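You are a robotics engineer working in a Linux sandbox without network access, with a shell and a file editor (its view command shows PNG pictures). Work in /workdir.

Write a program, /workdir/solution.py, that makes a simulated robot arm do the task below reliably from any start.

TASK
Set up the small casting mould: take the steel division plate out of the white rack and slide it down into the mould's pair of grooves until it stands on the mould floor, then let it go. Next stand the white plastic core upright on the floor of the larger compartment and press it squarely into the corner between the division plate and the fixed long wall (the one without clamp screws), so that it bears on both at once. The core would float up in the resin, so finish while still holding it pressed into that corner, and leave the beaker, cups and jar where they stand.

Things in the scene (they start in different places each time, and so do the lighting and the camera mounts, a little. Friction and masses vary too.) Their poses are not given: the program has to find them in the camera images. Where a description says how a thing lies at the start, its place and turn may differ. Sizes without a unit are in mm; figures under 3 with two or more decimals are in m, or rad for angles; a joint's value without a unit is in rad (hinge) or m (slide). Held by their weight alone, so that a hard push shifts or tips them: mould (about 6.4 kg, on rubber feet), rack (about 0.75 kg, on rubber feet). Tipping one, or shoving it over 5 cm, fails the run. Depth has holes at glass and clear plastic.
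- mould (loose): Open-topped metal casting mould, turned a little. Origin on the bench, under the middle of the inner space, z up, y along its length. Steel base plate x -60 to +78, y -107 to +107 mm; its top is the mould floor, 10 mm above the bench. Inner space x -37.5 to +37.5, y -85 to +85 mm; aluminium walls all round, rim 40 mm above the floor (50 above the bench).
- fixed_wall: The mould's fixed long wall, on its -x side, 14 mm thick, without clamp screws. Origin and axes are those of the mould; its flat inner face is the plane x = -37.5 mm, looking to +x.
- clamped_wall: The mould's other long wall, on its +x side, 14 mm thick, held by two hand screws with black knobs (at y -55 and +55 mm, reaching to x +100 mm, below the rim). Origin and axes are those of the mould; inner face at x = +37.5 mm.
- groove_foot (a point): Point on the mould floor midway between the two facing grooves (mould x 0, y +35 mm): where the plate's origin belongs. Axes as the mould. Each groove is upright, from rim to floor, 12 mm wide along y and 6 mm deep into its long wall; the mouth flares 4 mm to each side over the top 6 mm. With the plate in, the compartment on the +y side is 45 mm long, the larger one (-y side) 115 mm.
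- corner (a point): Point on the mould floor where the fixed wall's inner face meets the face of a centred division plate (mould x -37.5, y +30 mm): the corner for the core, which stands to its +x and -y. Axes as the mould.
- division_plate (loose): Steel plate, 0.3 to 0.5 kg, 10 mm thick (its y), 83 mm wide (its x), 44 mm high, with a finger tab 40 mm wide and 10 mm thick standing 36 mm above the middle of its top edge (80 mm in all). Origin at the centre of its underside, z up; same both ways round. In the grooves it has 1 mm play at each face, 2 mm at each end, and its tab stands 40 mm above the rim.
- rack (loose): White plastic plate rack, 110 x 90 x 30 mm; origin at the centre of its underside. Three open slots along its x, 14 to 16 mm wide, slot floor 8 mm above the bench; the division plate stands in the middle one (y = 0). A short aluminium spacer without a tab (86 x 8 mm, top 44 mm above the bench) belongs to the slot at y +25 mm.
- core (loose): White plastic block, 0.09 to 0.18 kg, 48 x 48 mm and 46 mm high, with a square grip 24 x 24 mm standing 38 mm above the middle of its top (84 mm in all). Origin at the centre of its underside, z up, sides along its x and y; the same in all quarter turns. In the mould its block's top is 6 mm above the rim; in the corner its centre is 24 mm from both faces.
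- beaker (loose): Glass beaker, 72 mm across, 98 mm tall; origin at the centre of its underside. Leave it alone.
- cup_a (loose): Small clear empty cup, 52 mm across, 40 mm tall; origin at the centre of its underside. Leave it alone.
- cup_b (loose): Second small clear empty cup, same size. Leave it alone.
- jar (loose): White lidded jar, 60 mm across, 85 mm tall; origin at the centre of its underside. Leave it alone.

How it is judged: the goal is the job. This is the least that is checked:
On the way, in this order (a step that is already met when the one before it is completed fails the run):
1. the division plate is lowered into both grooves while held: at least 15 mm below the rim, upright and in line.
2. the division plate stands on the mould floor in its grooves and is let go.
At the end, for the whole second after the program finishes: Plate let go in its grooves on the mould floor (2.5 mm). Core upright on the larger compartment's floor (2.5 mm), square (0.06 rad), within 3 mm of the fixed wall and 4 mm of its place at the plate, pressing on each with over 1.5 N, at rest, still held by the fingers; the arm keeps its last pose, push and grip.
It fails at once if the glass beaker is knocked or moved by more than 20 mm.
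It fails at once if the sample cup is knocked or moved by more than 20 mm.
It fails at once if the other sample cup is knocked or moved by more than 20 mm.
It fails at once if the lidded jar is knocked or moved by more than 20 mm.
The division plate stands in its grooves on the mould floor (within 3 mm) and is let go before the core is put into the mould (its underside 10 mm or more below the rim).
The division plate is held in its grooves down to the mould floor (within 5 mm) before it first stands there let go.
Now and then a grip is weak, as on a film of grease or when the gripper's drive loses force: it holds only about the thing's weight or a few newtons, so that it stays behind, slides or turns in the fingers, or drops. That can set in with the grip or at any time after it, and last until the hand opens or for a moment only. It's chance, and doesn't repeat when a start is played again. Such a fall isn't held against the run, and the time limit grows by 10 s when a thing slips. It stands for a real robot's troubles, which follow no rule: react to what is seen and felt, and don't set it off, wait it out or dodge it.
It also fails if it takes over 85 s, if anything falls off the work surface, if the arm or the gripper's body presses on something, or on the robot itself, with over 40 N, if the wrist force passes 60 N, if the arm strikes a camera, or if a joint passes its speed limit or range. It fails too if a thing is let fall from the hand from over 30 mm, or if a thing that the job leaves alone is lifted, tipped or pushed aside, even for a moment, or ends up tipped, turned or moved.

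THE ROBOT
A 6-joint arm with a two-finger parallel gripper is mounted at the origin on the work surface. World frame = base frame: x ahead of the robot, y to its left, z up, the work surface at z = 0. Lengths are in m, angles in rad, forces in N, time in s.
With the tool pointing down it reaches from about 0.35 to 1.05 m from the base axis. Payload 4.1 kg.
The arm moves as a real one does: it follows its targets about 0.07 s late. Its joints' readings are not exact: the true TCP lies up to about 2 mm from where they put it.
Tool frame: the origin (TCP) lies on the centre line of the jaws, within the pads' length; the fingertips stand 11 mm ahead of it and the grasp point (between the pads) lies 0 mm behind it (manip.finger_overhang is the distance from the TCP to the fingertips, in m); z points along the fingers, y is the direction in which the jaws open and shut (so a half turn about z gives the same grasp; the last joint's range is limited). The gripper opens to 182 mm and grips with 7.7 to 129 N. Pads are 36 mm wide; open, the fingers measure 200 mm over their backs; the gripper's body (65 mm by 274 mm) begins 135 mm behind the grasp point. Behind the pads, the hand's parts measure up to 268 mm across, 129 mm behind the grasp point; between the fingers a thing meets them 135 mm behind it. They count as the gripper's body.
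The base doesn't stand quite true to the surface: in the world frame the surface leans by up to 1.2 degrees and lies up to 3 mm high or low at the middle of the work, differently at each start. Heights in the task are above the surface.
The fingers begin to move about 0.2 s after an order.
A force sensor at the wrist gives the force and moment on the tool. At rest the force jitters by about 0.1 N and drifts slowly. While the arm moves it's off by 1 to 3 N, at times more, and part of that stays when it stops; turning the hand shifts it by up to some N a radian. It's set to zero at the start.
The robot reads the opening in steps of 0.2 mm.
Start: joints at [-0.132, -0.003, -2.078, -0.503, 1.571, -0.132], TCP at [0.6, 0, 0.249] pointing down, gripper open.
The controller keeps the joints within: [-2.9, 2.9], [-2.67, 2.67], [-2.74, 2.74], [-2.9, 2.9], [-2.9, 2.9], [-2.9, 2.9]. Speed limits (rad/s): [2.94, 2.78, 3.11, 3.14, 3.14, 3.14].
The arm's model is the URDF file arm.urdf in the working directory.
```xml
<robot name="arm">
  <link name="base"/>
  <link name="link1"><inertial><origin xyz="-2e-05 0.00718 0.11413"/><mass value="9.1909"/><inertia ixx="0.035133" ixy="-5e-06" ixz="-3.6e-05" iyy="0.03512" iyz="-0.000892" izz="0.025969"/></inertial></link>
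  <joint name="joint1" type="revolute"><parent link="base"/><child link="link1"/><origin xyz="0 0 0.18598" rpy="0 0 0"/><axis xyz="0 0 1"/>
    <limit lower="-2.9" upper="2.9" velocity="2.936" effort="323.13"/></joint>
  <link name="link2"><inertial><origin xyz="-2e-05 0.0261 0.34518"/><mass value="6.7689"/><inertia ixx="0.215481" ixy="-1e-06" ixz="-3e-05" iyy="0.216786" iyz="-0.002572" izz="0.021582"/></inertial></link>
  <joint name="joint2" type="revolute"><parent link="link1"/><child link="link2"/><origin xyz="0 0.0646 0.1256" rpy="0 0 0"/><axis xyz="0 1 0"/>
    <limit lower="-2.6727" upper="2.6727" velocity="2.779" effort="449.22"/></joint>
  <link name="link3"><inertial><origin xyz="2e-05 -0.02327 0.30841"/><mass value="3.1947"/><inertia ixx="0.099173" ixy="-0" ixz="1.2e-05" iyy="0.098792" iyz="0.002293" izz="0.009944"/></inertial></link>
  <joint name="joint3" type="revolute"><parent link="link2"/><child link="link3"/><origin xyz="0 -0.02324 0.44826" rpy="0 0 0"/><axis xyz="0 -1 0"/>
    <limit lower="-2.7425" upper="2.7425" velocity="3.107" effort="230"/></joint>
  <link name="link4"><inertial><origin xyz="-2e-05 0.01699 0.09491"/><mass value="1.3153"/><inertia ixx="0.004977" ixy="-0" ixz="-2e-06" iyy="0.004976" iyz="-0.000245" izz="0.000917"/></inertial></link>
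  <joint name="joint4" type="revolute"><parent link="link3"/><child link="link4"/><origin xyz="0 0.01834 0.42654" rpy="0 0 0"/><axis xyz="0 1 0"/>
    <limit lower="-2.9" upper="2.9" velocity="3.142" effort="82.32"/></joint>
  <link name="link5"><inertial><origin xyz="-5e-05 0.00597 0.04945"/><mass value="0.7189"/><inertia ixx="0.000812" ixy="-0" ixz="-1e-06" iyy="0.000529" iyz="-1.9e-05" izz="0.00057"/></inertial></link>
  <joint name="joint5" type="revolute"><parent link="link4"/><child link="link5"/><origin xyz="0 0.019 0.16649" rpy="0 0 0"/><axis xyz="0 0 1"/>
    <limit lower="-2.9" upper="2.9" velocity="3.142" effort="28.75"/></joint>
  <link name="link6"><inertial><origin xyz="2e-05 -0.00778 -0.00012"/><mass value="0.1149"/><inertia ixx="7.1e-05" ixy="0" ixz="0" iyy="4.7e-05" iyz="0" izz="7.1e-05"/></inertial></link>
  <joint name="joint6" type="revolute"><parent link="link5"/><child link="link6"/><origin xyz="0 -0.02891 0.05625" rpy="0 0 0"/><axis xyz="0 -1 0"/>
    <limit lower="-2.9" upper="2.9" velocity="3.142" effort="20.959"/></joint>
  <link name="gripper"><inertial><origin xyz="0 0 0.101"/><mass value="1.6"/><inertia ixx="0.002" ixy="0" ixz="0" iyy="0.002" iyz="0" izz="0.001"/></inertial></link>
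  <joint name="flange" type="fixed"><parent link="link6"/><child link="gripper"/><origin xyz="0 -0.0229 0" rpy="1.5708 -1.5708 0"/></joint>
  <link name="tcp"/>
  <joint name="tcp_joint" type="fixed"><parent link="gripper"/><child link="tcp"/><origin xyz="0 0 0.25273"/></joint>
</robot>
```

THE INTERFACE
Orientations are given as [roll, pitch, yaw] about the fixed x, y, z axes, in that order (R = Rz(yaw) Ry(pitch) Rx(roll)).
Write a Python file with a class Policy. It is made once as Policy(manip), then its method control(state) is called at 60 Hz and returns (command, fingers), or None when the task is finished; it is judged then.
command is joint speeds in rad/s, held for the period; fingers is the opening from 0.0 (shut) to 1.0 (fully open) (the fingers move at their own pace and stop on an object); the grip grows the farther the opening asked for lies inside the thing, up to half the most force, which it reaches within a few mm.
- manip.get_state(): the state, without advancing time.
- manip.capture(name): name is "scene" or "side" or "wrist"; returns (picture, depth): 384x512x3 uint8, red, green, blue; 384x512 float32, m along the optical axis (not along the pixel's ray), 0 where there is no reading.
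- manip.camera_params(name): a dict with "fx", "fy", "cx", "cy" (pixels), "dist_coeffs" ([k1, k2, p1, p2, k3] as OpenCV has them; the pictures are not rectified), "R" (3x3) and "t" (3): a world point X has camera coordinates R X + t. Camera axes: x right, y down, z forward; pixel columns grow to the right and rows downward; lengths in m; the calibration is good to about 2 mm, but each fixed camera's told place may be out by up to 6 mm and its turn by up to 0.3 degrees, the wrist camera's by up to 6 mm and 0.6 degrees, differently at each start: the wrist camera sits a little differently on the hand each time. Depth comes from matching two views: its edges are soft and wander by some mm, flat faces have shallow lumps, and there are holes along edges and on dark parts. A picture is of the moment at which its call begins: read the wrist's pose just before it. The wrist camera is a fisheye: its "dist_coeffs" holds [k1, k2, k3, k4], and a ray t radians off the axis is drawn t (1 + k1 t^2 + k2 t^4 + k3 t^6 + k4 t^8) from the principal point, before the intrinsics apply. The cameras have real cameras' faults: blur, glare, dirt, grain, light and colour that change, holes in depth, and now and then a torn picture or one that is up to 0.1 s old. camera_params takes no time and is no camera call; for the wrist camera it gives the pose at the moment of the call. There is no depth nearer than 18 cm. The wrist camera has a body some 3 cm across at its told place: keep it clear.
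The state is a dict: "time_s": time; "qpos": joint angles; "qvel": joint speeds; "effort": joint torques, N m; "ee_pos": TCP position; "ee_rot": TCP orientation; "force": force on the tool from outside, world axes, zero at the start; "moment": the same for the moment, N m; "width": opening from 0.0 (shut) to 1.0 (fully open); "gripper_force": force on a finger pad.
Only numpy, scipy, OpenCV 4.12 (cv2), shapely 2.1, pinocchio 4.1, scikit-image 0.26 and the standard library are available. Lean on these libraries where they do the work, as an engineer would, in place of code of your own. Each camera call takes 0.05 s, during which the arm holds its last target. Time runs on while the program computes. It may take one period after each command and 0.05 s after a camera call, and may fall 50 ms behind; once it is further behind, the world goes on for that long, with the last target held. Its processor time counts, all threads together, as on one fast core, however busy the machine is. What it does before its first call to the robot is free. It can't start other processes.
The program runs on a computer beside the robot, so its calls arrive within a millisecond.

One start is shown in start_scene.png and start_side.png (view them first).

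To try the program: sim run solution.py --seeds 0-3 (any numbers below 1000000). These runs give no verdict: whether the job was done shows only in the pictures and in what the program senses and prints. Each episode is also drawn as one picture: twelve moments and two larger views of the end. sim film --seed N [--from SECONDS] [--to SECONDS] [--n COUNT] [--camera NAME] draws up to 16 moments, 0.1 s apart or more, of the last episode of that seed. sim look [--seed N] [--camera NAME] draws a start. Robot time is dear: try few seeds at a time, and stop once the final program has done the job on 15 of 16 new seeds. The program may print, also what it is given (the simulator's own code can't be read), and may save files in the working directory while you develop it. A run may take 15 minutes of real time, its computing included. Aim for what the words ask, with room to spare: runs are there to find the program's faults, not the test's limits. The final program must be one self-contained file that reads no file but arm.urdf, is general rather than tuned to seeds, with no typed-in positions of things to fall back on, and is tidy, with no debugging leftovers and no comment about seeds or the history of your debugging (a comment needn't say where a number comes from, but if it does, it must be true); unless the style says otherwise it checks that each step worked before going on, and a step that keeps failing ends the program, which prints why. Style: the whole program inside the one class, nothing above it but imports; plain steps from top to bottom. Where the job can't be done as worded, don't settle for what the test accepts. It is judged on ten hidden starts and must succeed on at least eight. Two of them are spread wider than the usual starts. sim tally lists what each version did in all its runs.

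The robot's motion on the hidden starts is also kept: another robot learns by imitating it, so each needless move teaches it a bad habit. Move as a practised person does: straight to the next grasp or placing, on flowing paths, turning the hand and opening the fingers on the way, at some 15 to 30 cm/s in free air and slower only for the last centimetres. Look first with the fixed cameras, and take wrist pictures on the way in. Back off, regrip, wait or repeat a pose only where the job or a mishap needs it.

View /workdir/start_scene.png

View /workdir/start_side.png

```bash
cd /workdir; ls -la; sim --help; sim run --help; sim look --help; sim film --help; nproc; python3 -c "import matplotlib; print(matplotlib.__version__)"; cat arm.urdf | head -5
```

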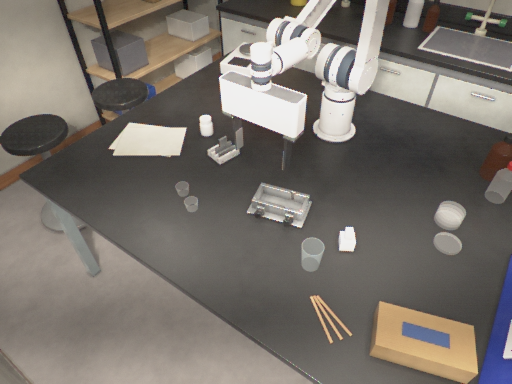

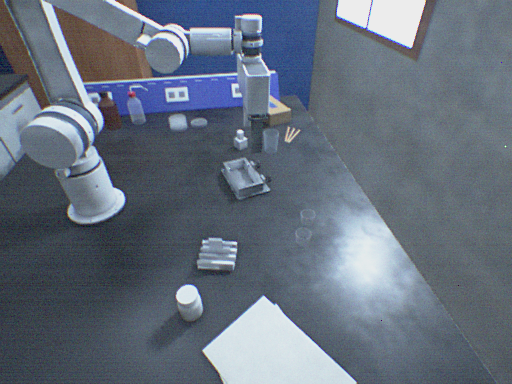

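```text
total 644
drwxr-xr-x  3 agent agent   4096 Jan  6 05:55 .
drwxr-xr-x 23 root  root    4096 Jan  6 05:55 ..
-rw-r--r--  1 agent agent   3058 Jan  1  1970 arm.urdf
drwxr-xr-x  2 agent agent   4096 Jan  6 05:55 pics
-rw-r--r--  1 agent agent 271088 Jan  1  1970 start_scene.png
-rw-r--r--  1 agent agent 368248 Jan  1  1970 start_side.png
usage: sim [-h] {run,look,film,tally} ...

positional arguments:
  {run,look,film,tally}

options:
  -h, --help            show this help message and exit
usage: sim run [-h] [--seeds SEEDS] [--film] program

positional arguments:
  program

options:
  -h, --help     show this help message and exit
  --seeds SEEDS
  --film
usage: sim look [-h] [--seed SEED] [--camera CAMERA]

options:
  -h, --help       show this help message and exit
  --seed SEED
  --camera CAMERA
usage: sim film [-h] [--seed SEED] [--from START] [--to STOP] [--n N]
                [--camera CAMERA]

options:
  -h, --help       show this help message and exit
  --seed SEED
  --from START
  --to STOP
  --n N
  --camera CAMERA
4
<robot name="arm">
  <link name="base"/>
  <link name="link1"><inertial><origin xyz="-2e-05 0.00718 0.11413"/><mass value="9.1909"/><inertia ixx="0.035133" ixy="-5e-06" ixz="-3.6e-05" iyy="0.03512" iyz="-0.000892" izz="0.025969"/></inertial></link>
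  <joint name="joint1" type="revolute"><parent link="base"/><child link="link1"/><origin xyz="0 0 0.18598" rpy="0 0 0"/><axis xyz="0 0 1"/>
    <limit lower="-2.9" upper="2.9" velocity="2.936" effort="323.13"/></joint>
Traceback (most recent call last):
  File "<string>", line 1, in <module>
    import matplotlib; print(matplotlib.__version__)
    ^^^^^^^^^^^^^^^^^
ModuleNotFoundError: No module named 'matplotlib'
```

```bash
cd /workdir; for s in 1 2 3; do sim look --seed $s; done; sim look --seed 1 --camera wrist; ls pics; python3 -c "import cv2,pinocchio,scipy,shapely,skimage;print('ok')"
```

```text
picture: /workdir/pics/look_1.png
picture: /workdir/pics/look_2.png
picture: /workdir/pics/look_3.png
picture: /workdir/pics/look_4.png
look_1.png
look_2.png
look_3.png
look_4.png
ok
```

View /workdir/pics/look_1.png

View /workdir/pics/look_2.png

View /workdir/pics/look_3.png

View /workdir/pics/look_4.png

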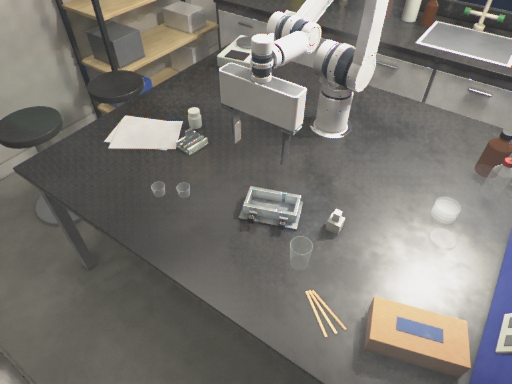

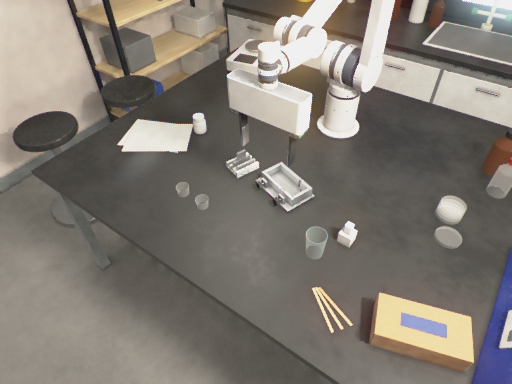

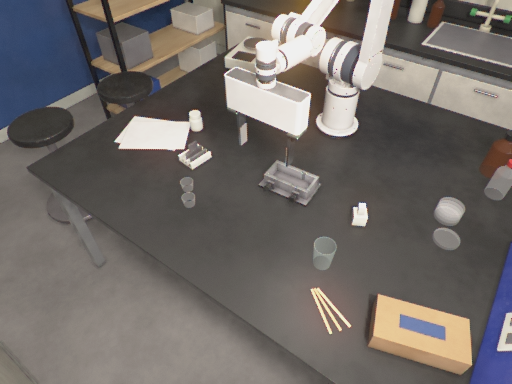

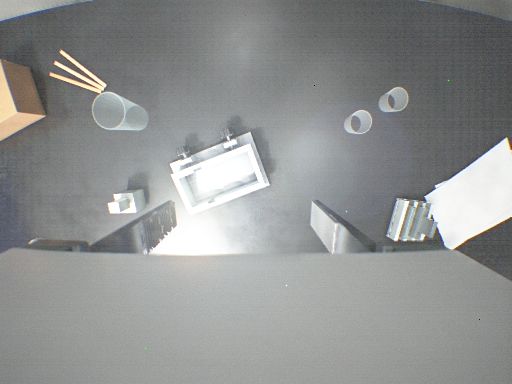

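```bash
cd /workdir; mkdir -p dev data; cat > dev/grab.py <<'E'
import numpy as np, pickle, time, os
class Policy:
    def __init__(s, m):
        s.m=m
    def control(s, st):
        m=s.m
        out={'state':st}
        for n in ('scene','side','wrist','scene','side'):
            p=m.camera_params(n); im,d=m.capture(n)
            out.setdefault(n,[]).append((im,d,p))
        print(st, m.finger_overhang, [a for a in dir(m) if a[0]!='_'])
        for n in ('scene','side','wrist'): print(n,out[n][0][2])
        k=len([f for f in os.listdir('/workdir/data') if f.startswith('g')])
        pickle.dump(out,open('/workdir/data/g%d_%d.pkl'%(k,os.getpid()),'wb'))
        return None
E
time sim run dev/grab.py --seeds 0-0; time sim run dev/grab.py --seeds 1-7 | grep -v -e '^ ' | cut -c1-200; ls data
```

```text
seed 0: ran (1.55 s)
  peaks (forces smoothed over 0.04 s; joint_speed as a share of its limit): {'wrist_N': 0.02, 'joint_speed': 0.0}
  printed:
    {'time_s': 0.0, 'qpos': array([-0.13151812, -0.00296946, -2.07830769, -0.5031537 ,  1.57080653,
           -0.13156599]), 'qvel': array([ 1.45456573e-03, -6.87479984e-04, -2.37353470e-03, -1.27484549e-03,
           -2.23687400e-03, -3.03480049e-05]), 'effort': array([-3.32200573e-01, -3.98540913e+01,  2.86545832e+01, -6.47181569e+00,
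           -3.27037692e-02,  5.20065721e-03]), 'ee_pos': array([5.99565347e-01, 7.71962281e-05, 2.48796911e-01]), 'ee_rot': array([-3.14140042e+00,  1.37486684e-03,  4.79978908e-05]), 'force': array([0., 0., 0.]), 'moment': array([-3.08109206e-05, -4.33519496e-04,  2.62240452e-04]), 'gripper_force': 0.0, 'width': 0.9996376811594204} 0.011 ['MotionError', 'camera_params', 'capture', 'finger_overhang', 'get_state']
    scene {'fx': 368.848, 'fy': 368.73066666666665, 'cx': 257.58, 'cy': 191.2493333333333, 'dist_coeffs': array([ 7.630e-03, -4.988e-02, -9.000e-05, -4.700e-04,  3.309e-02]), 'R': array([[-0.59248842,  0.80539379,  0.01727201],
           [ 0.57563936,  0.43827386, -0.69032988],
           [-0.56355727, -0.39907001, -0.72328855]]), 't': array([ 0.36165632, -0.30524888,  1.78386233])}
    side {'fx': 293.08000000000004, 'fy': 293.168, 'cx': 257.48400000000004, 'cy': 186.324, 'dist_coeffs': array([-0.0326 ,  0.03686, -0.00016, -0.00024, -0.01284]), 'R': array([[ 0.99169049, -0.12855991,  0.00472479],
           [-0.07428847, -0.60226083, -0.79483527],
           [ 0.10502951,  0.78787958, -0.60680686]]), 't': array([-0.6048326 ,  0.05874841,  1.12748638])}
    wrist {'fx': 189.64000000000001, 'fy': 190.08, 'cx': 255.5, 'cy': 191.5, 'dist_coeffs': array([0.3497, 0.0012, 0.    , 0.    ]), 'R': array([[ 7.12714932e-04, -9.99999740e-01, -1.11227619e-04],
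           [-9.72072074e-01, -7.18913524e-04,  2.34681415e-01],
           [-2.34681434e-01, -5.91396859e-05, -9.72072333e-01]]), 't': array([-0.01326278,  0.55270154,  0.6278825 ])}
1 run
seed 1: ran (1.55 s)
seed 2: ran (1.55 s)
seed 3: ran (1.55 s)
seed 4: ran (1.55 s)
seed 5: ran (1.55 s)
seed 6: ran (1.55 s)
seed 7: ran (1.55 s)
7 run
g0_1164.pkl
g1_1430.pkl
g2_1429.pkl
g3_1431.pkl
g4_1428.pkl
g5_2403.pkl
g6_2384.pkl
g7_2370.pkl

real	0m4.801s
user	0m0.029s
sys	0m0.004s

real	0m9.933s
user	0m0.022s
sys	0m0.017s
```

```bash
cd /workdir; cat > dev/u.py <<'E'
import numpy as np, cv2, pickle, glob
from scipy.spatial.transform import Rotation as Rot
def rays(p,fish):
    u,v=np.meshgrid(np.arange(512.),np.arange(384.))
    K=np.array([[p['fx'],0,p['cx']],[0,p['fy'],p['cy']],[0,0,1]])
    if not fish:
        r=cv2.undistortPoints(np.stack([u,v],-1).reshape(-1,1,2),K,p['dist_coeffs']).reshape(384,512,2)
    else:
        x=(u-p['cx'])/p['fx']; y=(v-p['cy'])/p['fy']; rd=np.hypot(x,y)+1e-9
        t=np.linspace(0,1.5,2000);k=p['dist_coeffs']
        th=np.interp(rd,t*(1+k[0]*t**2+k[1]*t**4+k[2]*t**6+k[3]*t**8),t)
        r=np.stack([x,y],-1)*(np.tan(th)/rd)[...,None]
    return np.dstack([r,np.ones((384,512))])
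def cloud(d,p,fish):
    return ((rays(p,fish)*d[...,None])-p['t'])@p['R']
def hmap(P,im,x0=.3,x1=1.,y0=-.55,y1=.55,res=.003,zmax=.11):
    H=np.full((int((x1-x0)/res),int((y1-y0)/res)),-1.);C=np.zeros(H.shape+(3,),np.uint8)
    i=((x1-P[:,0])/res).astype(int);j=((y1-P[:,1])/res).astype(int)
    ok=(i>=0)&(i<H.shape[0])&(j>=0)&(j<H.shape[1])&(P[:,2]<zmax)&(P[:,2]>-.05)
    o=np.where(ok)[0];o=o[np.argsort(P[o,2])]
    H[i[o],j[o]]=P[o,2];C[i[o],j[o]]=im[o]
    v=cv2.applyColorMap(np.clip((H+.015)/(zmax+.015)*255,0,255).astype(np.uint8),cv2.COLORMAP_TURBO);v[H==-1]=0
    return v,C[...,::-1]
E
cat > dev/v1.py <<'E'
from u import *
import sys
f=sorted(glob.glob('/workdir/data/g*'))
o=pickle.load(open(f[int(sys.argv[1])],'rb'))
rows=[]
for n in ('scene','side','wrist'):
    im,d,p=o[n][0];P=cloud(d,p,n=='wrist')
    print(n,-p['R'].T@p['t'])
    z=cv2.applyColorMap(np.clip((P[...,2]+.015)/.125*255,0,255).astype(np.uint8),cv2.COLORMAP_TURBO);z[d==0]=0
    v,c=hmap(P[d>0],im[d>0])
    rows.append(np.hstack([im[...,::-1],z,cv2.resize(v,(603,384),interpolation=0)]))
cv2.imwrite('/workdir/pics/v.png',np.vstack(rows))
E
cd dev; python3 v1.py 0
```

View /workdir/pics/v.png

```text
scene [1.39529903 0.55439282 1.07327825]
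side [ 0.48575172 -0.93069887  0.73371949]
wrist [ 0.68462755 -0.0128283   0.48063695]
```

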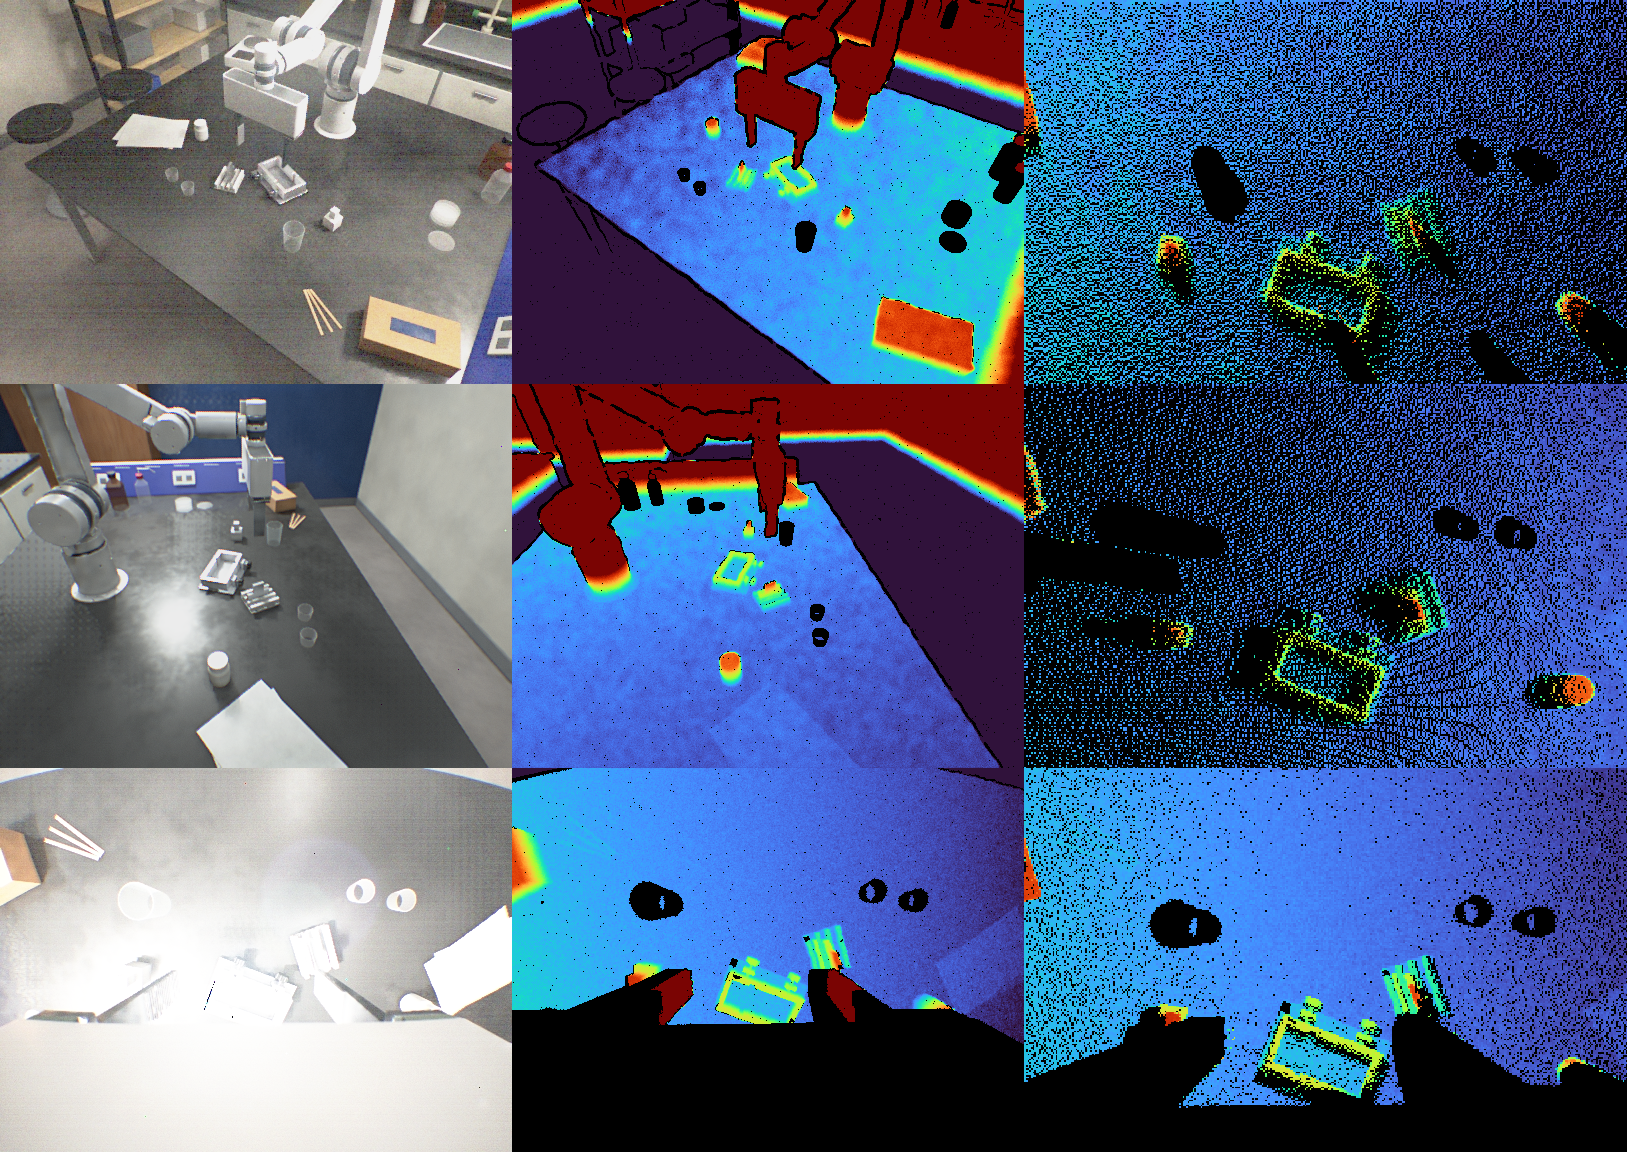

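```bash
cd /workdir/dev; cat > v2.py <<'E'
from u import *
import time
def plane(P):
    A=np.c_[P[:,:2],np.ones(len(P))];w=np.abs(P[:,2])<.025
    for tol in (.012,.006,.004,.004):
        c=np.linalg.lstsq(A[w],P[w,2],rcond=None)[0];w=np.abs(A@c-P[:,2])<tol
    return c,np.std((A@c-P[:,2])[w])
tiles=[]
for f in sorted(glob.glob('/workdir/data/g*')):
    o=pickle.load(open(f,'rb'));Ps=[]
    for n in ('scene','side','wrist'):
        im,d,p=o[n][0];P=cloud(d,p,n=='wrist')[d>0]
        P=P[(P[:,0]>.3)&(P[:,0]<.95)&(abs(P[:,1])<.55)]
        c,s=plane(P);print(n,np.degrees(c[:2]).round(2),round((c@[.6,0,1])*1e3,1),round(s*1e3,2),end=' | ')
        P[:,2]-=P[:,:2]@c[:2]+c[2]
        if n!='wrist':Ps.append(P)
    print()
    P=np.vstack(Ps);v,_=hmap(P,np.zeros((len(P),3)),x0=.3,x1=.95,res=.004)
    tiles.append(cv2.resize(v,None,fx=2,fy=2,interpolation=0))
cv2.imwrite('/workdir/pics/v.png',np.vstack([np.hstack(tiles[i:i+2]) for i in range(0,8,2)]))
E
python3 v2.py
```

View /workdir/pics/v.png

```text
scene [-0.4   0.81] 8.1 2.0 | side [-0.28  0.78] 5.5 1.72 | wrist [-0.24  1.25] 4.8 1.39 | 
scene [1.23 0.2 ] -6.7 2.02 | side [1.19 0.02] -7.1 1.75 | wrist [0.88 0.74] -1.1 1.4 | 
scene [0.17 1.13] -5.9 2.02 | side [0.42 0.88] 2.1 1.73 | wrist [0.11 0.68] 0.5 1.4 | 
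scene [-0.95  0.11] -9.2 1.99 | side [-1.13 -0.12] -5.2 1.76 | wrist [-1.2   0.21] -0.7 1.41 | 
scene [-0.75 -0.15] 8.3 2.03 | side [-0.87 -0.06] 0.5 1.75 | wrist [-0.96  0.04] -1.8 1.41 | 
scene [0.35 0.96] -0.4 1.98 | side [0.48 0.92] 3.6 1.73 | wrist [0.08 0.95] 4.2 1.38 | 
scene [-0.74  0.2 ] 3.9 2.0 | side [-0.66  0.13] 3.7 1.76 | wrist [-1.1   0.52] 7.3 1.38 | 
scene [-0.19  0.83] -0.3 2.01 | side [0.04 1.08] 3.0 1.73 | wrist [-0.1   1.09] -1.9 1.4 |
```

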